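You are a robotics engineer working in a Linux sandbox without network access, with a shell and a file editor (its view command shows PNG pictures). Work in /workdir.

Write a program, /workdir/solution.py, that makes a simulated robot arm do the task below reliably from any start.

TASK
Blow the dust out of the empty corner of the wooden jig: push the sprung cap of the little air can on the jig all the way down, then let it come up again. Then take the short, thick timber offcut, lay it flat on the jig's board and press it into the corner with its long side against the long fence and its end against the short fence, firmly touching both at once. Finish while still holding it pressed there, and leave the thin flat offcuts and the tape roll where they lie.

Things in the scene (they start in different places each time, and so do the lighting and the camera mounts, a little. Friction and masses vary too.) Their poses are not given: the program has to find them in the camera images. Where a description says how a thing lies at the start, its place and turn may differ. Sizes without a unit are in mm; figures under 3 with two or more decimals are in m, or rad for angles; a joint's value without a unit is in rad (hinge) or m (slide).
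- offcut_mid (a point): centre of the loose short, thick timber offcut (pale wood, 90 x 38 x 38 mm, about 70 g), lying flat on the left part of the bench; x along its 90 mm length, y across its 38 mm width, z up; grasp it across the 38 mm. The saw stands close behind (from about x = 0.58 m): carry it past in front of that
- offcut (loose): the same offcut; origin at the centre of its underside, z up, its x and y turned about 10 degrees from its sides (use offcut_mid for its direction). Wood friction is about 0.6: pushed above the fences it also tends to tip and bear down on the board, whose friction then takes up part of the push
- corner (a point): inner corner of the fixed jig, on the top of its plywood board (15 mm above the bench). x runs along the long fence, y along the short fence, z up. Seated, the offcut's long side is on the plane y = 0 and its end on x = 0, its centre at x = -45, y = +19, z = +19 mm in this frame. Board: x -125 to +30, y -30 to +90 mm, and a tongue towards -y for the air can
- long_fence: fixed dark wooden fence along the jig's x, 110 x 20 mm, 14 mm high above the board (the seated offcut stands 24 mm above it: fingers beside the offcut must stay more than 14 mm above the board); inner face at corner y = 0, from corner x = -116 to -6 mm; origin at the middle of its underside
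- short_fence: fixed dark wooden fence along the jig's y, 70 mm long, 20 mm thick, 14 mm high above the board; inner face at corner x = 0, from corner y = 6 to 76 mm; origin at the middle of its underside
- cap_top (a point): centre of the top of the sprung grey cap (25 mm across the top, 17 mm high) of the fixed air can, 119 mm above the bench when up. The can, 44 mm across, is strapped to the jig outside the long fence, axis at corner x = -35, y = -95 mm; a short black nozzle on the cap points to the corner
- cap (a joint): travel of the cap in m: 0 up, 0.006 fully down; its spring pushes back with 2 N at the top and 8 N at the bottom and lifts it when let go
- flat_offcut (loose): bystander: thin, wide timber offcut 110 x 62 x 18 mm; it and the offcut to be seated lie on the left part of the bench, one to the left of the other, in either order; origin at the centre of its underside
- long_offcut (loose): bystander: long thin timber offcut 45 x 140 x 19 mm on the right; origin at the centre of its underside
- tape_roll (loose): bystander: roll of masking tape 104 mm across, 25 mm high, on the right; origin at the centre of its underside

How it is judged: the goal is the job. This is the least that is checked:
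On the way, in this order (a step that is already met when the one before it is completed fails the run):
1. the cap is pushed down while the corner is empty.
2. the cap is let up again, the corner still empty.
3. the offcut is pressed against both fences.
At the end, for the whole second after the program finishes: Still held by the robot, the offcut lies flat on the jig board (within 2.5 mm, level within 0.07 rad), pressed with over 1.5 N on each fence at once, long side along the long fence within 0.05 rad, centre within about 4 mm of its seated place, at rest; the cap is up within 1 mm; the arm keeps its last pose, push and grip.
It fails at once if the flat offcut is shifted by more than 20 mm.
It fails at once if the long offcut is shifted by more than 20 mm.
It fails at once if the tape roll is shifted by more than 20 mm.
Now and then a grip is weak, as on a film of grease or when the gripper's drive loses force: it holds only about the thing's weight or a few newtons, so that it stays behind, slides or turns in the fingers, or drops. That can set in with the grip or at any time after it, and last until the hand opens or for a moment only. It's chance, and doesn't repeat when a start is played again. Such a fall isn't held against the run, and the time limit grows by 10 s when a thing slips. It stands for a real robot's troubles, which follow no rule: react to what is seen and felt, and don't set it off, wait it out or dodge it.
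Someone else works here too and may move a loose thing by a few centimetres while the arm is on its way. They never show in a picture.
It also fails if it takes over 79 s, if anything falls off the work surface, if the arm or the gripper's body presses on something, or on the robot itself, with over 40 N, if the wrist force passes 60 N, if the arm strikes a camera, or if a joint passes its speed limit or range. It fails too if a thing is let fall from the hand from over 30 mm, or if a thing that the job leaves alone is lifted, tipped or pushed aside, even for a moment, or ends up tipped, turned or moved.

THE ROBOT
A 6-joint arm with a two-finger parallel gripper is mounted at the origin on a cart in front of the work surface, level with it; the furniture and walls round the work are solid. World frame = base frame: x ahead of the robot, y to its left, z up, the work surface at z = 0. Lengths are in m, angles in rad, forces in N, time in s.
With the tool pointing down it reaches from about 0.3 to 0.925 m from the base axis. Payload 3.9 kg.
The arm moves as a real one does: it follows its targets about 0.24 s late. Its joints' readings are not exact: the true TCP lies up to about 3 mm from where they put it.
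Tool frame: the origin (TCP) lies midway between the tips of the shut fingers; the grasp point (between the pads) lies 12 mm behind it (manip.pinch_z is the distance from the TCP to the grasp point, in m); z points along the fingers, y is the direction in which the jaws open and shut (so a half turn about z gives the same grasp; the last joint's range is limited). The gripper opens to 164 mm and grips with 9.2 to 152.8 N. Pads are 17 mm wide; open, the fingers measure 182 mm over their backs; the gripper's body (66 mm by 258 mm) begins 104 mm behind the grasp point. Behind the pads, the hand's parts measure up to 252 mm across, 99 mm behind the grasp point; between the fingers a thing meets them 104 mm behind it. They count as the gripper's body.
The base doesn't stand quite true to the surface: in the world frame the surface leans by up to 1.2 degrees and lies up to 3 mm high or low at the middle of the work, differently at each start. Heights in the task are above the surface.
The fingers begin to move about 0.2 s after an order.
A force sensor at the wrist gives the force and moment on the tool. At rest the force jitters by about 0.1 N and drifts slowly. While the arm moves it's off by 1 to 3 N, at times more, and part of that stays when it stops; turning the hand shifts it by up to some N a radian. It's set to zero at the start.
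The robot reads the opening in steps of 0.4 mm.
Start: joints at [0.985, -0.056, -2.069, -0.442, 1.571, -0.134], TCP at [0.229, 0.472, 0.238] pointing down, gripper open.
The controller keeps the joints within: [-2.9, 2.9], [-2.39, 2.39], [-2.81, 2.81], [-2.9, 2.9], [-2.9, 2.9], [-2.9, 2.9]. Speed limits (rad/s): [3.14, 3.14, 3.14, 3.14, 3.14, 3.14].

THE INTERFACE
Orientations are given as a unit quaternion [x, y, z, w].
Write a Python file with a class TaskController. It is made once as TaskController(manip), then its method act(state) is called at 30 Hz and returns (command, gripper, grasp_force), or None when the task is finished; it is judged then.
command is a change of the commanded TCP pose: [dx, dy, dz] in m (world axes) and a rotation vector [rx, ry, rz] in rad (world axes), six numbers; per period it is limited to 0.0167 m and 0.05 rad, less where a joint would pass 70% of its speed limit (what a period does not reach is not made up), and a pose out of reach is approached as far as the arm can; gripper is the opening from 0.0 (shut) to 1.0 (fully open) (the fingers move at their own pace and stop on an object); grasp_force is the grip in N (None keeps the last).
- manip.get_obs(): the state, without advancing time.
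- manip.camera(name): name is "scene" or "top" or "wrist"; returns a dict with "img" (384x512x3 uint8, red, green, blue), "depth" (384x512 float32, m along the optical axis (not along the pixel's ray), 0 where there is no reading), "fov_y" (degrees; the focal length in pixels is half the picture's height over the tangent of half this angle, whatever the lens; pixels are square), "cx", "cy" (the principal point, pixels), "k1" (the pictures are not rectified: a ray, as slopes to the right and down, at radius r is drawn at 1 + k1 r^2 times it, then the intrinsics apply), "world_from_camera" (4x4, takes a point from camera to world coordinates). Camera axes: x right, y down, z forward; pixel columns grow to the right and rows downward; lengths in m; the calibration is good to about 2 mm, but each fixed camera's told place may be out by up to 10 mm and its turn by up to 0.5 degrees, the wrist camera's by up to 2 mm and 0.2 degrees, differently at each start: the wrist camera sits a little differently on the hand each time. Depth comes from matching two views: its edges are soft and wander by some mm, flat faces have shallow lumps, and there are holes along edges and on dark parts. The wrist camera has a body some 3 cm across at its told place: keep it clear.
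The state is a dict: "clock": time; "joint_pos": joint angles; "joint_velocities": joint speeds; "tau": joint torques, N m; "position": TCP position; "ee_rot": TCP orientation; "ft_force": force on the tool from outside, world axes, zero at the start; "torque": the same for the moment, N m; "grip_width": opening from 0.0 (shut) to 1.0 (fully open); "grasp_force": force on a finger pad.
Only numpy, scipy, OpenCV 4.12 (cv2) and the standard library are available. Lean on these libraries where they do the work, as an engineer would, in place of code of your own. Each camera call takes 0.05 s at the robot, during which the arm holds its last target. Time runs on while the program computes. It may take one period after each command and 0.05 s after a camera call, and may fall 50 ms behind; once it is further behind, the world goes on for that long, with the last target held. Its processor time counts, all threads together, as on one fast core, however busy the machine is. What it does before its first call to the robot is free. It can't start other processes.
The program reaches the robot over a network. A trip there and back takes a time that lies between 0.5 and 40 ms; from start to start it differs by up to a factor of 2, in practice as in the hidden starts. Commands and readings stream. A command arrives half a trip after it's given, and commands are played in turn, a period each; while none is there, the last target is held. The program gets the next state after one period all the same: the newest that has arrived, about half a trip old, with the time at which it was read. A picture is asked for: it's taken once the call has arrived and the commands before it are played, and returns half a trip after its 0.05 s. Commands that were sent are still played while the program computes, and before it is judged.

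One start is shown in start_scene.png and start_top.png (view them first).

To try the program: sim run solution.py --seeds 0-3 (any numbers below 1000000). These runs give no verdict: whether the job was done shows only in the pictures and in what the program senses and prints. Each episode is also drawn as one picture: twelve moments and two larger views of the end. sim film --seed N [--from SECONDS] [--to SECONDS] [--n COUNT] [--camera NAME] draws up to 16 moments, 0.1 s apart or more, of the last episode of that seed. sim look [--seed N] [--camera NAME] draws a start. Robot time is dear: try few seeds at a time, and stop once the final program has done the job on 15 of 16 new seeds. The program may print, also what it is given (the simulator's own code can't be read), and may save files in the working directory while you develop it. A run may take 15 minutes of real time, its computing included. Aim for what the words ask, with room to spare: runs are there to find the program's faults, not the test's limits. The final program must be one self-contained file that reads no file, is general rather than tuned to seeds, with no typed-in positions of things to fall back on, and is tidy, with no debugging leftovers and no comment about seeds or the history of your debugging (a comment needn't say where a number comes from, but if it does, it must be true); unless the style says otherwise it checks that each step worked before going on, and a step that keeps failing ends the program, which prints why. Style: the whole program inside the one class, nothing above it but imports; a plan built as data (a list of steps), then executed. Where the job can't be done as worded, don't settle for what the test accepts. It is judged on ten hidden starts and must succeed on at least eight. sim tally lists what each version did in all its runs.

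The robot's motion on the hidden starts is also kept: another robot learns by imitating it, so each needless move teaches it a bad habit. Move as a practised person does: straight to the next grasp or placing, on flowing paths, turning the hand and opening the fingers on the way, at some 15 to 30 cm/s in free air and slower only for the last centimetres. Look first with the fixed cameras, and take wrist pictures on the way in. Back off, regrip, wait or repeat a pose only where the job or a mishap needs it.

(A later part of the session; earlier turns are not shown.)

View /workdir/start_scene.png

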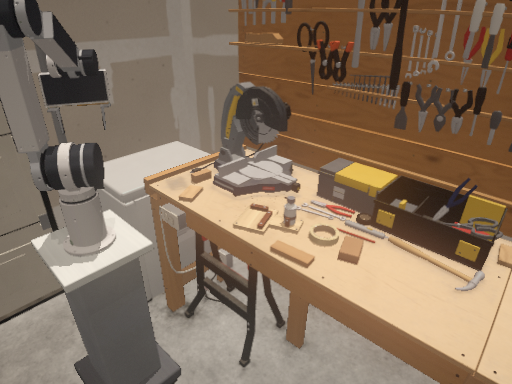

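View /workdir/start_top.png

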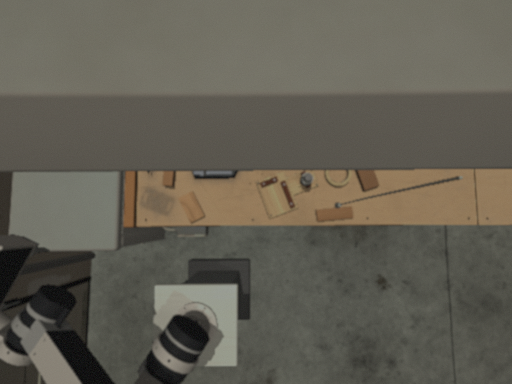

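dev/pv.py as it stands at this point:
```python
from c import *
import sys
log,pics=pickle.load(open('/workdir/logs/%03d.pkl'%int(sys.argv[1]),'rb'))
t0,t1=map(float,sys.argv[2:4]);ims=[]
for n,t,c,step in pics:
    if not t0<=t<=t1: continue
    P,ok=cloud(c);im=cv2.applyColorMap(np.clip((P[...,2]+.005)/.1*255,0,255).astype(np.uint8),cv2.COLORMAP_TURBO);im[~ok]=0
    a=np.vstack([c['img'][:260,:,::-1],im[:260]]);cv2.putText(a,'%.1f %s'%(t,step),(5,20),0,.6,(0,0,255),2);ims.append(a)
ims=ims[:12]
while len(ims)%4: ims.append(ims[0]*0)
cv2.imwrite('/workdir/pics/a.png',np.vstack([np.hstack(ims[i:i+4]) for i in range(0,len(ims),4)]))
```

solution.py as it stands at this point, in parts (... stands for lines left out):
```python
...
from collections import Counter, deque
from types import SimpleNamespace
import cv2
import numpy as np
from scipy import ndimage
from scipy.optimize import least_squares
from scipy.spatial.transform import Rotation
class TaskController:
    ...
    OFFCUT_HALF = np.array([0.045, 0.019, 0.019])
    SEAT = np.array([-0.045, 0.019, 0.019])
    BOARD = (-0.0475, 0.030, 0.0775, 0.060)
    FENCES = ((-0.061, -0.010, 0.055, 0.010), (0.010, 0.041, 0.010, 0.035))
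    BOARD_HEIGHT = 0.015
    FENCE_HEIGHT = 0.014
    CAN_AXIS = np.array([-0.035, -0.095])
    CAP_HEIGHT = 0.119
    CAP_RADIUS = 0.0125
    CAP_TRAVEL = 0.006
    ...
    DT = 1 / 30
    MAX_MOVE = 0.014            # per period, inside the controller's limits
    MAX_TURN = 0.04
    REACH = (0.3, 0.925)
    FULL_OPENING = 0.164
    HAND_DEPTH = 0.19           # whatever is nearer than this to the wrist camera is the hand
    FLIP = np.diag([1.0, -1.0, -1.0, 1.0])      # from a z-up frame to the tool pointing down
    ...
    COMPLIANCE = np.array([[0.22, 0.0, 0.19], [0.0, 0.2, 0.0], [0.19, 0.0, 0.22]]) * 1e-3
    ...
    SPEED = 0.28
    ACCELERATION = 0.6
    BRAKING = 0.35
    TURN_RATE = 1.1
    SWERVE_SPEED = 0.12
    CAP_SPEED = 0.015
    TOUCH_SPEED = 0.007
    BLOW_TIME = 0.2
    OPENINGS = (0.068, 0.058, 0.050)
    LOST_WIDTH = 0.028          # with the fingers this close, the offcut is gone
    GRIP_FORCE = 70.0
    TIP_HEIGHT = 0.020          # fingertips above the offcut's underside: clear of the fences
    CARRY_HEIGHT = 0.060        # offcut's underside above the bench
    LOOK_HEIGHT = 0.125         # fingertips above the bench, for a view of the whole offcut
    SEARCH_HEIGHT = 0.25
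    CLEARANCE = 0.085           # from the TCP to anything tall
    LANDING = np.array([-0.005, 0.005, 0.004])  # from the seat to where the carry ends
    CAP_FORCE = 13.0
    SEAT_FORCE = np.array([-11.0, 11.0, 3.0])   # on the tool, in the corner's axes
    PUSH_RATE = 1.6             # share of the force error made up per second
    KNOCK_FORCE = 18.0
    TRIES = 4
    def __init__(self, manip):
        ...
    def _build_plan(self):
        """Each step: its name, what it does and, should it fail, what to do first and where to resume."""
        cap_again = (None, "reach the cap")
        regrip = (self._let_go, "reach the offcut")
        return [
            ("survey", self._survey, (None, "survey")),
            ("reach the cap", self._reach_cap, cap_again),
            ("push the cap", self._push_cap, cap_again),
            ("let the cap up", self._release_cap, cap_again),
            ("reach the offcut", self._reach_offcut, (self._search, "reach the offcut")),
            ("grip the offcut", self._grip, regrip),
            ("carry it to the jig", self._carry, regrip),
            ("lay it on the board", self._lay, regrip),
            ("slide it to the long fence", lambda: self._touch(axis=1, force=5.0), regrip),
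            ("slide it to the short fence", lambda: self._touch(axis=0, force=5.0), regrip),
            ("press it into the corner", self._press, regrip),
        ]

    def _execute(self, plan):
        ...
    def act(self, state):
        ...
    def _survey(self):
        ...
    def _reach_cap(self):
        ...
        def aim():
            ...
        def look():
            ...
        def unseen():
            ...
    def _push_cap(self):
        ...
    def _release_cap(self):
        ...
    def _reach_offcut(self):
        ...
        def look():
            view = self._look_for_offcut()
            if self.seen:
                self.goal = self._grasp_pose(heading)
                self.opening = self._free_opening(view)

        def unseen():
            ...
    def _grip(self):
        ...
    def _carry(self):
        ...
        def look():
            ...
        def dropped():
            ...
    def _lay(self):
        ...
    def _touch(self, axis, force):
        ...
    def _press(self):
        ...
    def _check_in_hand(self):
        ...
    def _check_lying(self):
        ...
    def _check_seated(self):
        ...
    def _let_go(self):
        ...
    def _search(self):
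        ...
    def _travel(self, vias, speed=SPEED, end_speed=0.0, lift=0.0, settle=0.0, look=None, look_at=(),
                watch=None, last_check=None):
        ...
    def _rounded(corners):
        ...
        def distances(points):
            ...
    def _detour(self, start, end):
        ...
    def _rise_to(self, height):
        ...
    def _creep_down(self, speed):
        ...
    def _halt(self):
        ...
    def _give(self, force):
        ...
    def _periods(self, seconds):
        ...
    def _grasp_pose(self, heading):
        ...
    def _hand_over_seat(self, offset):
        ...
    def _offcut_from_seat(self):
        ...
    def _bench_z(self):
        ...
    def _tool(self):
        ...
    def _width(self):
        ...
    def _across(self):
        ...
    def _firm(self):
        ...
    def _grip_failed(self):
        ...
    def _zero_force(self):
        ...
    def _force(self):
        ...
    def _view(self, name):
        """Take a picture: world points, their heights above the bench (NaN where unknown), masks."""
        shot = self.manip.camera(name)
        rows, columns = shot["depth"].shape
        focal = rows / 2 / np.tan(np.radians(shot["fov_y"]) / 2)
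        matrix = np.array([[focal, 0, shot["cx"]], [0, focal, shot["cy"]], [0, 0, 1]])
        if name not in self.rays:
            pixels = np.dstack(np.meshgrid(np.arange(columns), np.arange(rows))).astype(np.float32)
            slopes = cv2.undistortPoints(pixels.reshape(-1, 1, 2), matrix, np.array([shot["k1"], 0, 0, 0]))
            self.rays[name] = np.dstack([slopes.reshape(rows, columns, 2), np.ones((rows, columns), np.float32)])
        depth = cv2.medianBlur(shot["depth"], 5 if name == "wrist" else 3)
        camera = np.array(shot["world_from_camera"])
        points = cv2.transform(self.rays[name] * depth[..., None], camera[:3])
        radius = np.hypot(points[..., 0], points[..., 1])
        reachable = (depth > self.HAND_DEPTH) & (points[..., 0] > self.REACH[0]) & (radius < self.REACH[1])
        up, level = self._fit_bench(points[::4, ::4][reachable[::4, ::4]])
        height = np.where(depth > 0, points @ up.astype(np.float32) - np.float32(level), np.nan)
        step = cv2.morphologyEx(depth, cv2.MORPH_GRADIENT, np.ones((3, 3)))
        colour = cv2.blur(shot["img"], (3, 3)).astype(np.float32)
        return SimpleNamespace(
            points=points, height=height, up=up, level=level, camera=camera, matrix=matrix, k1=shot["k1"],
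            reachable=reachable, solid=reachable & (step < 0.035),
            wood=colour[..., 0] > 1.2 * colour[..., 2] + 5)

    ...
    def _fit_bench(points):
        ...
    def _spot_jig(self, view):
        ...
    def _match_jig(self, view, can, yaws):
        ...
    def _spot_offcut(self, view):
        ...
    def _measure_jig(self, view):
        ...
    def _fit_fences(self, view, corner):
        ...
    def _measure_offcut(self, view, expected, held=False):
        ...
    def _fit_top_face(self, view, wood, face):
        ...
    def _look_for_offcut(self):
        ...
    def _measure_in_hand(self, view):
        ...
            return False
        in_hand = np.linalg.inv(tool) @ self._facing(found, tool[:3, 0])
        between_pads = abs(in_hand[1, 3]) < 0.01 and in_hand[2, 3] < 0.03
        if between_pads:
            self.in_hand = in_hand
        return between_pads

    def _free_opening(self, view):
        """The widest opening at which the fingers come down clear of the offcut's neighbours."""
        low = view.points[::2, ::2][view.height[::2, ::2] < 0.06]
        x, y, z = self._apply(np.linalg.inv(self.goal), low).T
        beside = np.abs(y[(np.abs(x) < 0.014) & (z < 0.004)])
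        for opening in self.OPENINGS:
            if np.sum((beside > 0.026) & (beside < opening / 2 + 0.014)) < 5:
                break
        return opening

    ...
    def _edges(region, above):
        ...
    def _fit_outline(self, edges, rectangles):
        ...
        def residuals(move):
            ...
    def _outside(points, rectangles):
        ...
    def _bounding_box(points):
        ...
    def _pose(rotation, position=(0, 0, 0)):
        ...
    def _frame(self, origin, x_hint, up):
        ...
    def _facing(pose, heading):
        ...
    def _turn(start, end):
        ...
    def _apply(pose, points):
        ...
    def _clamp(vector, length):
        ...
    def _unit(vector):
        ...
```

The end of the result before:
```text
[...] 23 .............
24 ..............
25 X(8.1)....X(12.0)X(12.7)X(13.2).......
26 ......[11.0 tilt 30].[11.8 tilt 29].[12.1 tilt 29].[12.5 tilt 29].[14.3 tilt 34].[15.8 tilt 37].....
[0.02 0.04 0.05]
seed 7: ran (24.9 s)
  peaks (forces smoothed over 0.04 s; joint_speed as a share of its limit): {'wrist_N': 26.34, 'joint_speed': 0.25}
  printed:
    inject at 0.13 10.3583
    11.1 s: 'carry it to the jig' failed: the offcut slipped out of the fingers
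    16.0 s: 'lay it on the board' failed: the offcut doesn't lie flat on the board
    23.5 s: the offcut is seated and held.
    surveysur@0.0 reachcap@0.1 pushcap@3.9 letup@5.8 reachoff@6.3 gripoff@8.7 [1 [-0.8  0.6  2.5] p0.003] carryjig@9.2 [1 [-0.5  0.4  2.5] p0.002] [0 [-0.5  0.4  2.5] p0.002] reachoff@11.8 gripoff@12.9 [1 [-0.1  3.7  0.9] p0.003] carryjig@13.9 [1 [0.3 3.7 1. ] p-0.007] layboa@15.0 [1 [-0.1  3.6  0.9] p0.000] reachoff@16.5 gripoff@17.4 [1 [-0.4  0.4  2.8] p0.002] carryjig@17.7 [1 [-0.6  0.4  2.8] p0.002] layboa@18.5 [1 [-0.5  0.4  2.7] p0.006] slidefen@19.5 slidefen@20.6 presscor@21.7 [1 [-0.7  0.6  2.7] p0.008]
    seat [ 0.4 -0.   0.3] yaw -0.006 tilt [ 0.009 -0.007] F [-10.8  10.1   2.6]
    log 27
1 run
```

```bash
cd /workdir; python3 - <<'E'
s=open('solution.py').read()
def rep(a,b):
    global s
    assert s.count(a)==1,a
    s=s.replace(a,b)
rep('''                self.opening = self._free_opening(view)
''','''                free = self._free_openings(view)
                self.opening = max(free, default=self.OPENINGS[-1])
                if not free:
                    self.goal[2, 3] += 0.004    # grip higher, over the neighbour
''')
rep('''    def _free_opening(self, view):
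        """The widest opening at which''','''    def _free_openings(self, view):
        """The openings at which''')
rep('''        for opening in self.OPENINGS:
            if np.sum((beside > 0.026) & (beside < opening / 2 + 0.014)) < 5:
                break
        return opening
''','''        return [width for width in self.OPENINGS if np.sum((beside > 0.026) & (beside < width / 2 + 0.014)) < 5]
''')
open('solution.py','w').write(s)
E
cat > dev/inject2.txt <<'E'

_Logged = TaskController
class TaskController(_Logged):
    weak=None
    def act(s, st):
        if s.weak and MASK and st['grasp_force']>3: st=dict(st,grasp_force=70.)
        r=super().act(st)
        if r is None: return r
        if s.weak is None and s.stepname.startswith(WHEN): s.weak=True; print('inject',st['clock'])
        if s.weak and r[1]>0: s.weak=False
        return (r[0],r[1],9.2) if s.weak else r
E
run(){ (cat solution.py dev/wrap.txt; echo "WHEN='$2';MASK=$3"; cat dev/inject2.txt) > dev/injected.py; sim run dev/injected.py --seeds $1 | grep -v drawn; }
run 8 carry False; run 9 slide True; run 10 press False
```

```text
seed 8: ran (18.3 s)
  peaks (forces smoothed over 0.04 s; joint_speed as a share of its limit): {'wrist_N': 23.11, 'joint_speed': 0.42}; upsets: ['offcut was moved 16 mm at 7.8 s']
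  printed:
    inject 9.1667
    9.3 s: 'carry it to the jig' failed: the grip is too weak to lift
    16.9 s: the offcut is seated and held.
    surveysur@0.0 reachcap@0.1 pushcap@4.4 letup@6.1 reachoff@6.6 gripoff@8.8 [1 [-0.9  0.8  7.1] p0.000] carryjig@9.2 reachoff@9.7 gripoff@9.9 [1 [-0.   0.5  1.5] p-0.000] carryjig@10.4 [1 [-0.2  0.8  1.5] p-0.001] [1 [-0.2  0.3  1.5] p-0.001] layboa@12.4 [1 [-0.3  0.4  1.4] p0.002] slidefen@13.3 slidefen@14.3 presscor@15.4 [1 [-0.3  0.8  1.5] p-0.002]
    seat [ 0.3 -0.4  0.7] yaw 0.004 tilt [ 0.004 -0.006] F [-10.4  10.2   2.9]
    log 28
1 run
seed 9: ran (22.9 s)
  peaks (forces smoothed over 0.04 s; joint_speed as a share of its limit): {'wrist_N': 21.93, 'joint_speed': 0.25}; upsets: ['offcut was moved 22 mm at 8.1 s']
  printed:
    inject 12.9333
    15.5 s: 'slide it to the short fence' failed: the offcut slides in the fingers
    21.5 s: the offcut is seated and held.
    surveysur@0.0 reachcap@0.1 pushcap@4.3 letup@6.2 reachoff@6.7 gripoff@9.2 [1 [-0.5  2.1  2.4] p0.002] carryjig@9.7 [1 [-0.7  2.1  2.4] p0.002] [1 [-0.4  2.1  2.5] p0.000] layboa@12.0 [1 [-0.4  1.8  2.4] p0.002] slidefen@12.9 slidefen@14.1 reachoff@15.9 gripoff@16.2 [1 [-1.1  2.2  1.3] p0.001] carryjig@16.7 layboa@17.3 [1 [-1.   2.   1.3] p0.001] slidefen@18.0 slidefen@18.9 presscor@19.7 [1 [-1.   2.   1.3] p0.004]
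    seat [ 0.9 -0.1  0.6] yaw 0.013 tilt [ 0.008 -0.005] F [-10.4  10.2   2.4]
    log 29
1 run
seed 10: ran (23.12 s)
  peaks (forces smoothed over 0.04 s; joint_speed as a share of its limit): {'wrist_N': 23.07, 'joint_speed': 0.24}
  printed:
    inject 15.55
    15.8 s: 'press it into the corner' failed: the grip has given way
    21.8 s: the offcut is seated and held.
    surveysur@0.0 reachcap@0.1 pushcap@4.3 letup@6.1 reachoff@6.7 gripoff@9.4 [1 [-0.7  0.1  2.3] p0.002] carryjig@9.8 [1 [-0.3  0.4  2.4] p0.002] [1 [-0.5 -0.1  2.4] p0.001] layboa@12.4 [1 [-0.5 -0.2  2.4] p0.003] slidefen@13.3 slidefen@14.3 presscor@15.6 reachoff@16.1 gripoff@16.3 [1 [-0.5 -0.3  1.9] p0.003] carryjig@16.8 layboa@17.4 [1 [-0.4 -0.1  1.9] p0.002] slidefen@18.1 slidefen@19.0 presscor@19.8 [1 [-0.7 -0.1  1.9] p0.002]
    seat [ 0.4 -0.1  0.4] yaw 0.009 tilt [ 0.004 -0.007] F [-11.  10.   3.]
    log 30
1 run
```

```bash
cd /workdir/dev; python3 pv.py 28 7.5 11; python3 - <<'E'
import pickle
for n in range(31):
    log,_=pickle.load(open('/workdir/logs/%03d.pkl'%n,'rb'));o=[l[5] for l in log if l[2]=='reach the offcut'];print(n,[a for a,b in zip(o,[0]+o) if a!=b],end='; ')
E
cat ../solution.py | sed -n 1,440p
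```

View /workdir/pics/a.png

```text
0 [0.068]; 1 [0.068, 0.05, 0.068]; 2 [0.068]; 3 [0.068]; 4 [0.068]; 5 [0.068]; 6 [0.068]; 7 [0.068]; 8 [0.068, 0.05]; 9 [0.068]; 10 [0.068]; 11 [0.068]; 12 [0.068, 0.058]; 13 [0.068]; 14 [0.068]; 15 [0.068]; 16 [0.068]; 17 [0.068]; 18 [0.068]; 19 [0.068, 0.058, 0.05]; 20 [0.068]; 21 [0.068]; 22 [0.068]; 23 [0.068, 0.05, 0.068]; 24 [0.068, 0.05]; 25 [0.068, 0.05, 0.058]; 26 [0.068, 0.05, 0.068]; 27 [0.068, 0.05, 0.068, 0.05]; 28 [0.068, 0.05, 0.068]; 29 [0.068]; 30 [0.068]; """Blow out the jig's corner with the air can, then seat the thick offcut in it and hold it there."""
from collections import Counter, deque
from types import SimpleNamespace

import cv2
import numpy as np
from scipy import ndimage
from scipy.optimize import least_squares
from scipy.spatial.transform import Rotation


class TaskController:
    """Runs a plan of steps. A step is a generator that yields once per control period and
    returns None when it has checked its own success, or else the reason why it failed.
    Poses are 4x4 matrices in the world frame; units are m, rad, N and s."""

    # The things. Rectangles are (centre x, centre y, half x, half y) in the corner's frame.
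    OFFCUT_HALF = np.array([0.045, 0.019, 0.019])
    SEAT = np.array([-0.045, 0.019, 0.019])
    BOARD = (-0.0475, 0.030, 0.0775, 0.060)
    FENCES = ((-0.061, -0.010, 0.055, 0.010), (0.010, 0.041, 0.010, 0.035))
    BOARD_HEIGHT = 0.015
    FENCE_HEIGHT = 0.014
    CAN_AXIS = np.array([-0.035, -0.095])
    CAP_HEIGHT = 0.119
    CAP_RADIUS = 0.0125
    CAP_TRAVEL = 0.006

    # The robot.
    DT = 1 / 30
    MAX_MOVE = 0.014            # per period, inside the controller's limits
    MAX_TURN = 0.04
    REACH = (0.3, 0.925)
    FULL_OPENING = 0.164
    HAND_DEPTH = 0.19           # whatever is nearer than this to the wrist camera is the hand
    FLIP = np.diag([1.0, -1.0, -1.0, 1.0])      # from a z-up frame to the tool pointing down
    # The arm's give in m/N: radial, tangential, vertical.
    COMPLIANCE = np.array([[0.22, 0.0, 0.19], [0.0, 0.2, 0.0], [0.19, 0.0, 0.22]]) * 1e-3

    # How the job is done.
    SPEED = 0.28
    ACCELERATION = 0.6
    BRAKING = 0.35
    TURN_RATE = 1.1
    SWERVE_SPEED = 0.12
    CAP_SPEED = 0.015
    TOUCH_SPEED = 0.007
    BLOW_TIME = 0.2
    OPENINGS = (0.068, 0.058, 0.050)
    LOST_WIDTH = 0.028          # with the fingers this close, the offcut is gone
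    GRIP_FORCE = 70.0
    TIP_HEIGHT = 0.020          # fingertips above the offcut's underside: clear of the fences
    CARRY_HEIGHT = 0.060        # offcut's underside above the bench
    LOOK_HEIGHT = 0.125         # fingertips above the bench, for a view of the whole offcut
    SEARCH_HEIGHT = 0.25
    CLEARANCE = 0.085           # from the TCP to anything tall
    LANDING = np.array([-0.005, 0.005, 0.004])  # from the seat to where the carry ends
    CAP_FORCE = 13.0
    SEAT_FORCE = np.array([-11.0, 11.0, 3.0])   # on the tool, in the corner's axes
    PUSH_RATE = 1.6             # share of the force error made up per second
    KNOCK_FORCE = 18.0
    TRIES = 4

    def __init__(self, manip):
        self.manip = manip
        self.state = None
        self.recent = deque(maxlen=6)   # the latest states
        self.target = None      # TCP pose to command
        self.sent = None        # TCP pose commanded so far
        self.goal = None        # pose at which the current path ends
        self.velocity = np.zeros(3)
        self.opening = self.FULL_OPENING
        self.tare = np.zeros(3)
        self.rays = {}
        self.tool_in_camera = None
        self.tall = None        # xy of the obstacles to pass in front of
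        self.corner = None
        self.cap = None
        self.offcut = None      # pose of the offcut's centre as last seen lying
        self.in_hand = None     # pose of the offcut's centre in the tool frame
        self.last_held = None   # tool pose when the grip was last firm
        self.seen = False       # whether the latest wrist picture showed what was looked for
        self.execution = self._execute(self._build_plan())

    # ------------------------------------------------------------------ plan

    def _build_plan(self):
        """Each step: its name, what it does and, should it fail, what to do first and where to resume."""
        cap_again = (None, "reach the cap")
        regrip = (self._let_go, "reach the offcut")
        return [
            ("survey", self._survey, (None, "survey")),
            ("reach the cap", self._reach_cap, cap_again),
            ("push the cap", self._push_cap, cap_again),
            ("let the cap up", self._release_cap, cap_again),
            ("reach the offcut", self._reach_offcut, (self._search, "reach the offcut")),
            ("grip the offcut", self._grip, regrip),
            ("carry it to the jig", self._carry, regrip),
            ("lay it on the board", self._lay, regrip),
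            ("slide it to the long fence", lambda: self._touch(axis=1, force=5.0), regrip),
            ("slide it to the short fence", lambda: self._touch(axis=0, force=5.0), regrip),
            ("press it into the corner", self._press, regrip),
        ]

    def _execute(self, plan):
        names = [name for name, _, _ in plan]
        failures = Counter()
        index = 0
        while index < len(plan):
            name, step, (recover, resume) = plan[index]
            reason = yield from step()
            if reason is None:
                index += 1
                continue
            failures[name] += 1
            print(f"{self.state['clock']:.1f} s: '{name}' failed: {reason}")
            if failures[name] >= self.TRIES:
                print(f"Giving up: '{name}' failed {self.TRIES} times.")
                return
            if recover:
                yield from recover()
            index = names.index(resume)
        print(f"{self.state['clock']:.1f} s: the offcut is seated and held.")

    def act(self, state):
        self.state = state
        self.recent.append(state)
        if self._firm():
            self.last_held = self._tool()
        if self.target is None:
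            self.target, self.sent = self._tool(), self._tool()
        try:
            next(self.execution)
        except StopIteration:
            return None
        # What doesn't fit into one period's command is sent in the following ones.
        move = self._clamp(self.target[:3, 3] - self.sent[:3, 3], self.MAX_MOVE)
        turn = self._clamp(self._turn(self.sent, self.target), self.MAX_TURN)
        self.sent[:3, 3] += move
        self.sent[:3, :3] = Rotation.from_rotvec(turn).as_matrix() @ self.sent[:3, :3]
        return np.r_[move, turn], self.opening / self.FULL_OPENING, self.GRIP_FORCE

    # ------------------------------------------------------------------ steps

    def _survey(self):
        """Find the jig, the offcut and the tall obstacles roughly with the scene camera."""
        self.tool_in_camera = np.linalg.inv(self._view("wrist").camera) @ self._tool()
        view = self._view("scene")
        yield
        self.corner = self._spot_jig(view)
        if self.corner is None:
            return "the scene camera shows no jig"
        self.cap = self._apply(self.corner, [*self.CAN_AXIS, self.CAP_HEIGHT - self.BOARD_HEIGHT])
        self.offcut = self._spot_offcut(view)
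        if self.offcut is None:
            return "the scene camera shows no thick offcut"
        tall = view.points[view.solid & (view.height > 0.05) & (view.height < 0.12)][:, :2]
        behind = tall[:, 0] > min(self.offcut[0, 3], self.corner[0, 3])
        self.tall = tall[behind & (np.linalg.norm(tall - self.cap[:2], axis=1) > 0.06)]

    def _reach_cap(self):
        """Bring the shut fingertips to just above the cap, measuring the jig on the way in."""
        def aim():
            # Turned a little towards the fences, so that the wrist camera sees both whole.
            self.goal = self.corner @ self._pose(Rotation.from_euler("z", 0.5)) @ self.FLIP
            self.goal[:3, 3] = self.cap + [0, 0, 0.006]

        def look():
            self.seen |= self._measure_jig(self._view("wrist"))
            aim()

        def unseen():
            return None if self.seen else "the wrist camera doesn't show the cap and the fences"

        self.opening, self.seen = 0.0, False
        aim()
        above = self.goal[:3, 3] + [0, 0, 0.045]
        risen, lift = self._rise_to(above[2])
        return (yield from self._travel([risen, above], lift=lift, settle=0.02, end_speed=self.CAP_SPEED,
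                                        look=look, look_at=(0.13, 0.035), last_check=unseen))

    def _push_cap(self):
        """Push until the cap's stop is felt. The target's lead over the arm shrinks as the spring
        pushes back, so the lagging arm meets the stop gently."""
        yield from self._creep_down(self.CAP_SPEED)
        top, extra = self.cap[2], 0.0
        for _ in self._periods(5.0):
            force, z = self._force()[2], self.state["position"][2]
            if force > self.CAP_FORCE:
                self.target[2, 3] = z - 0.0009
                yield from self._periods(self.BLOW_TIME)
                return None if top - z > 0.6 * self.CAP_TRAVEL else "stopped short of the cap's travel"
            if z < self.cap[2] - 2 * self.CAP_TRAVEL:
                return "missed the cap"
            self.target[2, 3] -= self.CAP_SPEED * self.DT
            if force < 1.5:
                top = z
            else:
                extra += 0.0008 * self.DT * (force > 7.0)
                lead = np.interp(force, [2.0, 6.5], [0.0045, 0.0017]) + extra
                self.target[2, 3] = max(self.target[2, 3], z - lead)
            yield
        return "the cap's stop wasn't felt"

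    def _release_cap(self):
        """Lift off towards the offcut and see that the cap has come up."""
        above = self.cap + [0, 0, 0.035]
        self.goal = self.target.copy()
        self.goal[:3, 3] = above + self._unit(self.offcut[:3, 3] - self.cap) * [0.055, 0.055, 0]
        reason = yield from self._travel([above], lift=0.04, end_speed=self.SPEED)
        view = self._view("wrist")
        near = np.linalg.norm(view.points[..., :2] - self.cap[:2], axis=2) < self.CAP_RADIUS
        heights = view.height[near & (view.height < self.CAP_HEIGHT + 0.004)]
        if len(heights) < 20 or np.percentile(heights, 70) < self.CAP_HEIGHT - self.CAP_TRAVEL / 2:
            return "the cap isn't seen up again"
        self.seen = False
        return reason

    def _reach_offcut(self):
        """Bring the open fingers round the offcut, following it in the wrist pictures."""
        def look():
            view = self._look_for_offcut()
            if self.seen:
                self.goal = self._grasp_pose(heading)
                free = self._free_openings(view)
                self.opening = max(free, default=self.OPENINGS[-1])
                if not free:
                    self.goal[2, 3] += 0.004    # grip higher, over the neighbour

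        def unseen():
            return None if self.seen else "the wrist camera doesn't show the offcut"

        # Of the two half turns, the one that leaves the least turning for the carry.
        heading = self._grasp_pose(self.corner[:3, 0])[:3, 0]
        self.goal = self._grasp_pose(heading)
        self.opening = self.opening or self.OPENINGS[0]
        step = self._apply(np.linalg.inv(self.target), self.goal[:3, 3])
        between_fingers = abs(step[0]) < 0.04 and abs(step[1]) < 0.008 and step[2] < 0.025
        if self.seen and between_fingers and np.linalg.norm(self._turn(self.target, self.goal)) < 0.3:
            return (yield from self._travel([], speed=0.08))

        # High enough to see the whole offcut, or just clear of it if it is in sight already.
        height = self.goal[2, 3] + 0.045 if self.seen else self._bench_z() + self.LOOK_HEIGHT
        above = np.array([*self.goal[:2, 3], height])
        risen, lift = self._rise_to(height)
        return (yield from self._travel([risen, *self._detour(risen, above), above], lift=lift, settle=0.035,
                                        look=look, look_at=(0.22, 0.1, 0.035), last_check=unseen))

    def _grip(self):
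        """Shut the fingers and check that they have the offcut firmly across its width."""
        self.opening = 0.0
        self.last_held = self.target.copy()
        self.in_hand = np.linalg.inv(self.target) @ self._facing(self.offcut, self.target[:3, 0])
        for _ in self._periods(1.0):
            if self._width() < self.LOST_WIDTH or (self._firm() and self._across()):
                break
            yield
        if not self._firm() or self._width() > 3 * self.OFFCUT_HALF[1]:
            return f"no firm grip, with the fingers {self._width() * 1000:.0f} mm apart"
        seen = self._measure_in_hand(self._view("wrist"))
        if not self._across():
            # It lay rolled against something. It is taken as it is and will settle flat on the board.
            return None
        return self._check_in_hand() if seen else "the offcut isn't seen in the fingers"

    def _carry(self):
        """Carry the offcut to just above the board, a little off both fences."""
        def look():
            self._measure_in_hand(self._view("wrist"))
            self.goal = self._hand_over_seat(self.LANDING)

        def dropped():
            if self._width() < self.LOST_WIDTH:
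                return "the offcut slipped out of the fingers"
            if not self._firm() and np.linalg.norm(self.state["position"] - start) < 0.01:
                return "the grip is too weak to lift"

        start = self.state["position"].copy()
        pose = self._offcut_from_seat()
        if np.abs(pose[:2, 3]).max() < 0.015 and abs(pose[2, 3]) < 0.004 and abs(pose[1, 0]) < 0.08:
            # Regripped by the corner: only take the load off, so that the force can be zeroed.
            self.goal = self._hand_over_seat(0.6 * self.LANDING)
            reason = yield from self._travel([], speed=0.05, watch=dropped)
            yield from self._periods(0.4)
            return reason

        self.goal = self._hand_over_seat(self.LANDING)
        height = max(self._bench_z() + self.CARRY_HEIGHT + self.TIP_HEIGHT, self.target[2, 3] + 0.04)
        above = np.array([*(self.goal[:2, 3] + 0.01 * self.corner[:2, 1]), height])
        risen, lift = self._rise_to(height)
        return (yield from self._travel([risen, *self._detour(risen, above), above], lift=lift, settle=0.02,
                                        end_speed=self.TOUCH_SPEED, look=look, look_at=(0.13, 0.025),
                                        watch=dropped))

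    def _lay(self):
        """Lower the offcut until the board is felt, and see that it lies flat in a sound grip."""
        yield from self._creep_down(self.TOUCH_SPEED)
        reason = yield from self._touch(axis=2, force=2.5)
        if reason:
            return reason
        # Unload the board again, so that its friction isn't taken for a fence.
        self.target[2, 3] += 0.0003
        yield
        return self._check_lying()

    def _touch(self, axis, force):
        """Move the held offcut along one of the corner's axes towards the seat until `force` is felt."""
        sign = np.sign(self.SEAT_FORCE[axis])
        outward = sign * self.corner[:3, axis]
        for _ in self._periods(5.0):
            gap = sign * self._offcut_from_seat()[axis, 3]
            if self._grip_failed():
                return "the grip has given way"
            if gap < -0.004:
                return "the offcut slides in the fingers"
            # Short of the seat, a slight force is only friction.
            if self._force() @ outward > (force if gap < 0.0025 else 2 * force):
                # Take back the lead, which the lagging arm would turn into a hard push.
                self.target[:3, 3] += outward * ((self.state["position"] - self.target[:3, 3]) @ outward)
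                return None
            self.target[:3, 3] -= outward * self.TOUCH_SPEED * self.DT
            yield
        return "no contact was felt"

    def _press(self):
        """Build up the push on both fences and the board until it is steady."""
        start = self.state["position"].copy()
        steady = 0
        for _ in self._periods(6.0):
            error = self.SEAT_FORCE - self.corner[:3, :3].T @ self._force()
            steady = steady + 1 if np.abs(error).max() < 1.8 and self._firm() else 0
            if self._grip_failed():
                return "the grip has given way"
            if np.linalg.norm(self.state["position"] - start) > 0.004:
                return "the offcut slides in the fingers"
            if steady * self.DT > 0.3:
                return self._check_lying() or self._check_seated()
            self.target[:3, 3] -= self.PUSH_RATE * self.DT * self._give(error)
            yield
        return "the push doesn't become steady"

    # ------------------------------------------------------------------ checks and recovery

    def _check_in_hand(self):
        tips = self.OFFCUT_HALF[2] + self.in_hand[2, 3]
        if not self.FENCE_HEIGHT + 0.003 < tips < self.TIP_HEIGHT + 0.008 or abs(self.in_hand[0, 3]) > 0.015:
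            return "the offcut sits badly in the fingers"

    def _check_lying(self):
        """Measure the offcut and the fences in one picture; is it flat on the board and well held?"""
        view = self._view("wrist")
        if not self._measure_in_hand(view):
            return "the offcut isn't seen in the fingers"
        corner = self._fit_fences(view, self.corner)
        if corner is not None:
            self.corner[:2, 3] = corner[:2, 3]
        pose = self._offcut_from_seat()
        if np.linalg.norm(pose[:2, 2]) > 0.04 or abs(pose[2, 3]) > 0.0025:
            return "the offcut doesn't lie flat on the board"
        return self._check_in_hand()

    def _check_seated(self):
        pose = self._offcut_from_seat()
        if np.linalg.norm(pose[:2, 3]) > 0.003 or abs(pose[1, 0]) > 0.04:
            return "the offcut isn't seen square in the corner"

    def _let_go(self):
        """Stop pushing, set the offcut down if it hangs in the air, open the fingers and find it."""
        self._halt()
        carried = np.linalg.norm((self.target @ self.in_hand - self.offcut)[:2, 3]) > 0.03
        resting = self.corner[2, 3] + self.SEAT[2] if carried else self.offcut[2, 3]
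        while self._width() > self.LOST_WIDTH and (self.target @ self.in_hand)[2, 3] > resting + 0.003:
            if self._force()[2] > 6.0:
                self._halt()
                break
            self.target[2, 3] -= self.CAP_SPEED * self.DT
            yield
        self.offcut = self.last_held @ self.in_hand
        self.offcut[2, 3] = resting
        self.opening = self.OPENINGS[0]
        for _ in self._periods(0.8):
            if self._width() > self.OPENINGS[1]:
                break
            yield
        self._look_for_offcut()
        if not self.seen:
            yield from self._search()

    def _search(self):
        """Find a lost offcut with the scene camera, or else with the wrist camera from higher up."""
        yield
        found = self._spot_offcut(self._view("scene"))
        self.seen = False
        if found is not None:
            self.offcut = found
            return
        self.goal = self.target.copy()
        self.goal[:3, 3] = [*self.offcut[:2, 3], self._bench_z() + self.SEARCH_HEIGHT]
        risen, lift = self._rise_to(self._bench_z() + self.LOOK_HEIGHT)
        yield from self._travel([risen], lift=lift)
        self._look_for_offcut()

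    # ------------------------------------------------------------------ motion

    def _travel(self, vias, speed=SPEED, end_speed=0.0, lift=0.0, settle=0.0, look=None, look_at=(),
                watch=None, last_check=None):
        """Follow a rounded path through the vias to self.goal.

        look() is called at the given distances from the end and may change the goal. The turn
        and any such change are made between the first `lift` and the last `settle` of the path.
        watch() is asked every period and last_check() after the last look; a reason from either
        ends the move."""
        planned = self.goal[:3, 3].copy()
        path, along = self._rounded([self.target[:3, 3], *vias, planned])
        pending = [d for d in look_at if d < along[-1]] or list(look_at[-1:])
        shift, done, pace = np.zeros(3), 0.0, np.linalg.norm(self.velocity)
        while True:
            left = along[-1] - done
            reason = watch and watch()
            if done > lift and np.linalg.norm(self.state["ft_force"]) > self.KNOCK_FORCE:
                reason = "the hand ran into something"
            if not reason and pending and left <= pending[0]:
                pending.pop(0)
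                look()
                reason = None if pending else last_check and last_check()
            if reason:
                self._halt()
                return reason

            swerve = self.goal[:3, 3] - planned - shift
            turn = self._turn(self.target, self.goal)
            needed = max(np.linalg.norm(swerve) / self.SWERVE_SPEED, np.linalg.norm(turn) / self.TURN_RATE)
            if left <= 0 and needed < 1e-3:
                self.velocity *= end_speed > 0
                return None
            room = max(left - settle, 0.0)
            pace = min(speed, pace + self.ACCELERATION * self.DT,
                       np.sqrt(end_speed ** 2 + 2 * self.BRAKING * left),
                       room / needed if needed > 0.05 else np.inf)
            if done >= min(lift, along[-1] - settle):
```

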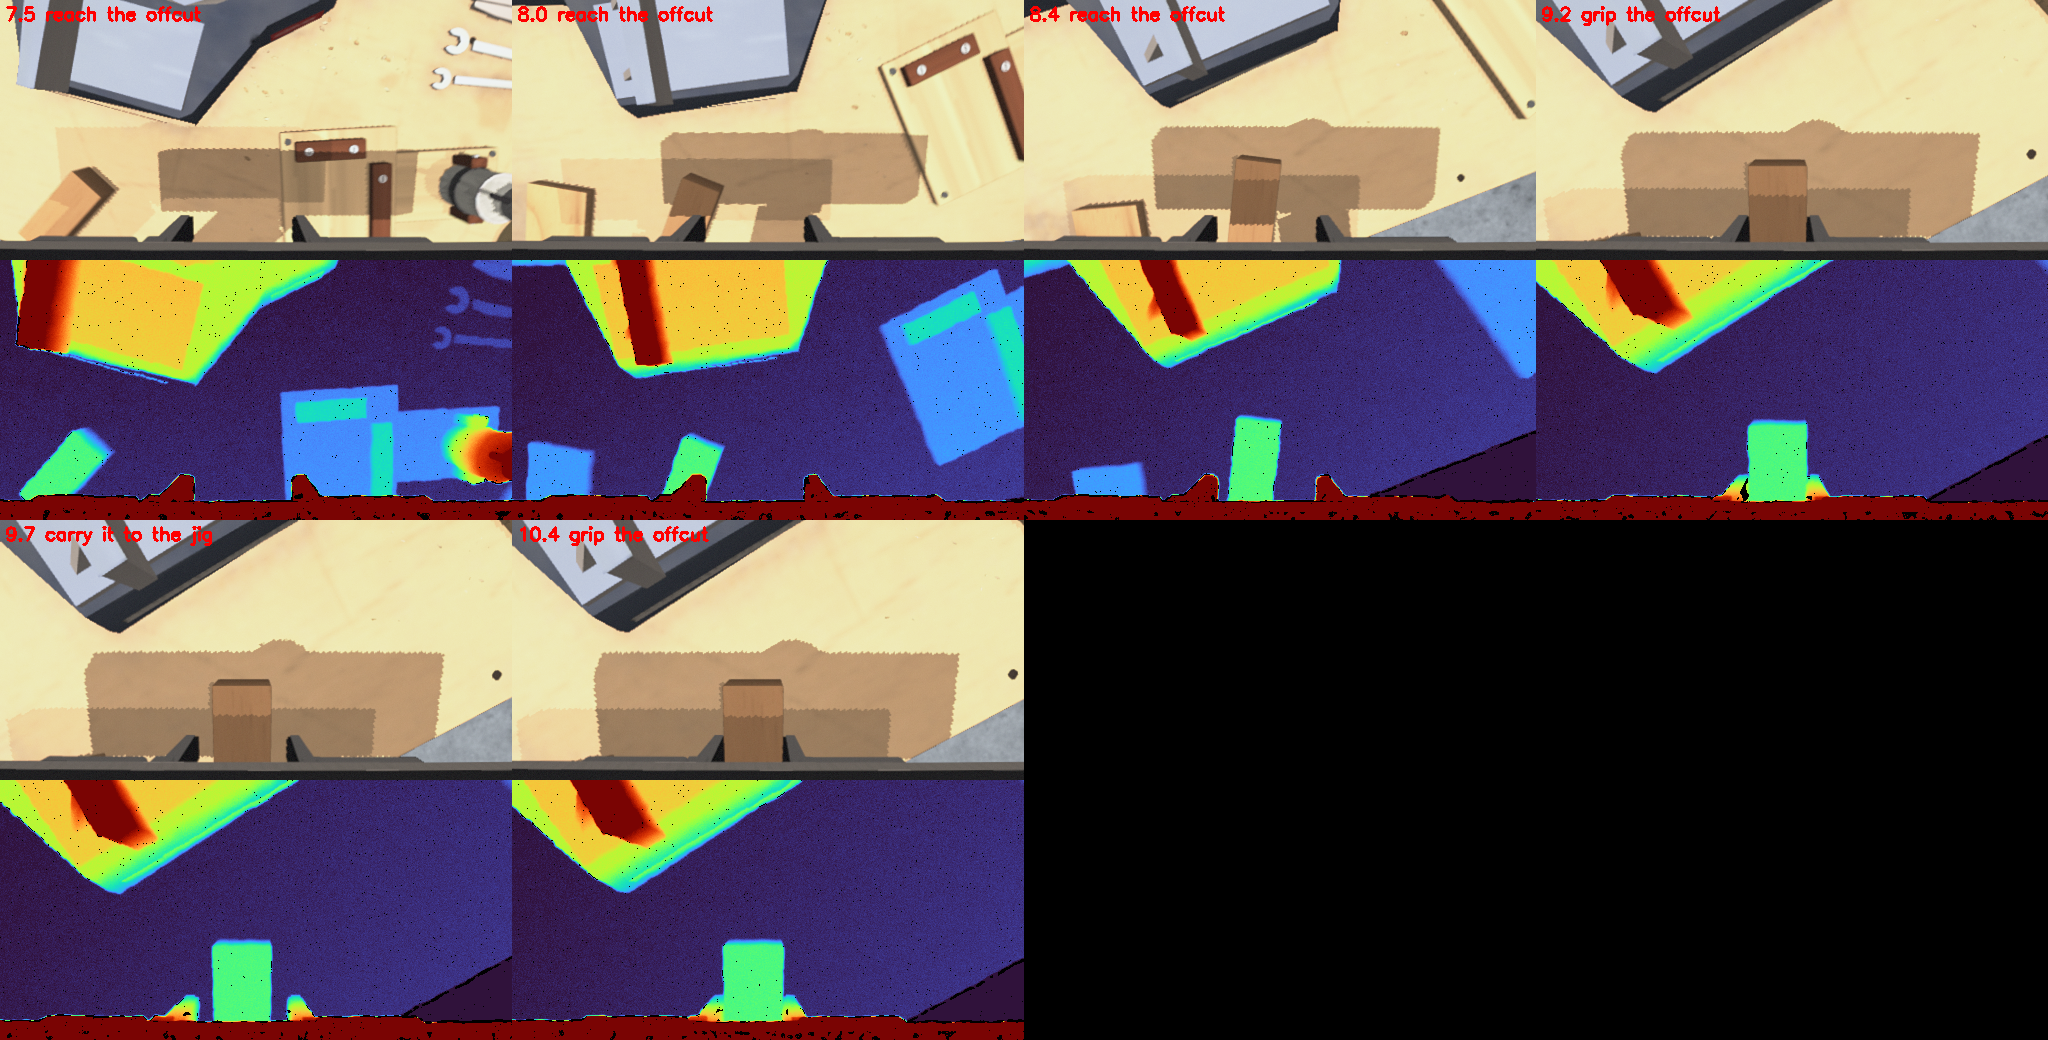

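```bash
cd /workdir; python3 - <<'E'
s=open('solution.py').read()
def rep(a,b):
    global s
    assert s.count(a)==1,a
    s=s.replace(a,b)
rep('''        low = view.points[::2, ::2][view.height[::2, ::2] < 0.06]
        x, y, z = self._apply(np.linalg.inv(self.goal), low).T
        beside = np.abs(y[(np.abs(x) < 0.014) & (z < 0.004)])
        return [width for width in self.OPENINGS if np.sum((beside > 0.026) & (beside < width / 2 + 0.014)) < 5]
''','''        low = view.points[view.solid & view.wood & (view.height > 0.01) & (view.height < 0.06)][::3]
        others = (np.abs(self._apply(np.linalg.inv(self.offcut), low)) > self.OFFCUT_HALF + 0.005).any(axis=1)
        x, y, z = self._apply(np.linalg.inv(self.goal), low[others]).T
        beside = np.abs(y[(np.abs(x) < 0.014) & (z < 0.004)])
        return [width for width in self.OPENINGS if np.sum(beside < width / 2 + 0.014) < 8]
''')
rep('''        depth = cv2.medianBlur(shot["depth"], 5 if name == "wrist" else 3)
''','''        blur, steepest = (5, 0.004) if name == "wrist" else (3, 0.035)
        depth = cv2.medianBlur(shot["depth"], blur)
''')
rep('''        step = cv2.morphologyEx(depth, cv2.MORPH_GRADIENT, np.ones((3, 3)))
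''','''        smeared = cv2.morphologyEx(depth, cv2.MORPH_GRADIENT, np.ones((3, 3))) > steepest
''')
rep("solid=reachable & (step < 0.035)","solid=reachable & ~smeared")
rep('''        print(f"{self.state['clock']:.1f} s: the offcut is seated and held.")
''','''        short, long, _ = np.abs(self.corner[:3, :3].T @ self._force())
        off = np.linalg.norm(self._offcut_from_seat()[:3, 3])
        print(f"{self.state['clock']:.1f} s: done. The offcut is {off * 1000:.1f} mm from its seat, pushed with "
              f"{long:.1f} N towards the long fence and {short:.1f} N towards the short one.")
''')
rep('''            self.last_held = self._tool()
        if self.target''','''            self.last_held = self._tool()
        if self.target''')
rep('''        self.tool_in_camera = np.linalg.inv(self._view("wrist").camera) @ self._tool()
''','''        # Taken at rest, this gives the tool's pose at the instant of any later wrist picture.
        self.tool_in_camera = np.linalg.inv(self._view("wrist").camera) @ self._tool()
''')
rep('''                self.target[2, 3] = z - 0.0009
''','''                self.target[2, 3] = z - 0.0009      # just enough lead to keep it down
''')
open('solution.py','w').write(s)
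E
cat > dev/t6.py <<'E'
import sys,pickle,time,numpy as np,os
sys.path.insert(0,'/workdir')
from solution import *
class M:
    def camera(s,n): return s.c
m=M()
for n in range(len(os.listdir('/workdir/logs'))):
    log,pics=pickle.load(open('/workdir/logs/%03d.pkl'%n,'rb'));c=TaskController(m);c.corner=log[-1][4];ts=np.array([l[0]['clock'] for l in log]);out=[]
    for p in pics[2:]:
        if p[0]!='wrist' or p[3]!='reach the offcut': continue
        m.c=p[2];c.offcut=np.eye(4);c.offcut[:3,3]=log[np.searchsorted(ts,p[1])][1][:3,3];c.offcut[2,3]=.04
        v=c._look_for_offcut()
        if c.seen: c.goal=c._grasp_pose(c.corner[:3,0]);out.append(len(c._free_openings(v)))
    print(n,out,end='; ')
E
python3 dev/t6.py; echo; awk 'length>120' solution.py; sim run solution.py --seeds 100-107
```

```text
0 [3, 3, 3]; 1 [3, 3]; 2 [3, 3, 3]; 3 [3, 3, 3]; 4 [3, 3, 3]; 5 [3, 3, 3]; 6 [3, 3, 3]; 7 [3, 3, 3]; 8 [3, 3, 3]; 9 [3, 3, 3]; 10 [3, 3, 3]; 11 [3, 3, 3]; 12 [3, 3, 3]; 13 [3, 3]; 14 [3, 3, 3]; 15 [3, 3, 3]; 16 [3, 3, 3, 3, 3, 3, 3, 3]; 17 [3, 3, 3, 3, 3]; 18 [3, 3, 3, 3, 3]; 19 [3, 3, 3, 3, 3]; 20 [3, 3, 3, 3]; 21 [3, 3, 3, 3]; 22 [3, 3, 3, 3, 3]; 23 [3, 3, 3, 3, 3]; 24 [3, 3, 3, 3, 3]; 25 [3, 3, 3, 3]; 26 [3, 3, 3, 3, 3]; 27 [3, 3, 3, 3, 3, 3]; 28 [3, 3, 3]; 29 [3, 3, 3]; 30 [3, 3, 3]; 
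seed 100: ran (18.18 s)
  peaks (forces smoothed over 0.04 s; joint_speed as a share of its limit): {'wrist_N': 26.54, 'joint_speed': 0.25}
  printed:
    9.1 s: 'carry it to the jig' failed: the grip is too weak to lift
    16.8 s: done. The offcut is 0.3 mm from its seat, pushed with 10.2 N towards the long fence and 9.9 N towards the short one.
seed 101: ran (18.42 s)
  peaks (forces smoothed over 0.04 s; joint_speed as a share of its limit): {'wrist_N': 21.62, 'joint_speed': 0.37}
  printed:
    17.1 s: done. The offcut is 0.3 mm from its seat, pushed with 10.0 N towards the long fence and 10.2 N towards the short one.
seed 102: ran (21.29 s)
  peaks (forces smoothed over 0.04 s; joint_speed as a share of its limit): {'wrist_N': 22.81, 'joint_speed': 0.26}; upsets: ['offcut was moved 26 mm at 8.2 s']
  printed:
    13.6 s: 'lay it on the board' failed: the offcut sits badly in the fingers
    19.9 s: done. The offcut is 0.8 mm from its seat, pushed with 9.9 N towards the long fence and 10.6 N towards the short one.
seed 103: ran (18.57 s)
  peaks (forces smoothed over 0.04 s; joint_speed as a share of its limit): {'wrist_N': 21.52, 'joint_speed': 0.42}; upsets: ['offcut was moved 18 mm at 2.3 s']
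  printed:
    9.5 s: 'carry it to the jig' failed: the grip is too weak to lift
    17.2 s: done. The offcut is 0.7 mm from its seat, pushed with 10.4 N towards the long fence and 10.5 N towards the short one.
seed 104: ran (17.06 s)
  peaks (forces smoothed over 0.04 s; joint_speed as a share of its limit): {'wrist_N': 24.01, 'joint_speed': 0.41}
  printed:
    15.7 s: done. The offcut is 0.7 mm from its seat, pushed with 10.0 N towards the long fence and 10.7 N towards the short one.
seed 105: ran (19.03 s)
  peaks (forces smoothed over 0.04 s; joint_speed as a share of its limit): {'wrist_N': 23.97, 'joint_speed': 0.35}; upsets: ['offcut was moved 29 mm at 7.4 s']
  printed:
    9.3 s: 'carry it to the jig' failed: the grip is too weak to lift
    17.7 s: done. The offcut is 0.6 mm from its seat, pushed with 9.9 N towards the long fence and 10.1 N towards the short one.
seed 106: ran (19.89 s)
  peaks (forces smoothed over 0.04 s; joint_speed as a share of its limit): {'wrist_N': 23.75, 'joint_speed': 0.48}
  printed:
    10.0 s: 'carry it to the jig' failed: the grip is too weak to lift
    18.5 s: done. The offcut is 1.0 mm from its seat, pushed with 10.1 N towards the long fence and 10.6 N towards the short one.
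seed 107: ran (19.06 s)
  peaks (forces smoothed over 0.04 s; joint_speed as a share of its limit): {'wrist_N': 21.56, 'joint_speed': 0.24}
  printed:
    17.7 s: done. The offcut is 0.4 mm from its seat, pushed with 10.4 N towards the long fence and 9.9 N towards the short one.
seed 100 drawn, picture: /workdir/pics/film_48_100.png
seed 101 drawn, picture: /workdir/pics/film_48_101.png
seed 102 drawn, picture: /workdir/pics/film_48_102.png
seed 103 drawn, picture: /workdir/pics/film_48_103.png
seed 104 drawn, picture: /workdir/pics/film_48_104.png
seed 105 drawn, picture: /workdir/pics/film_48_105.png
seed 106 drawn, picture: /workdir/pics/film_48_106.png
seed 107 drawn, picture: /workdir/pics/film_48_107.png
8 run
```

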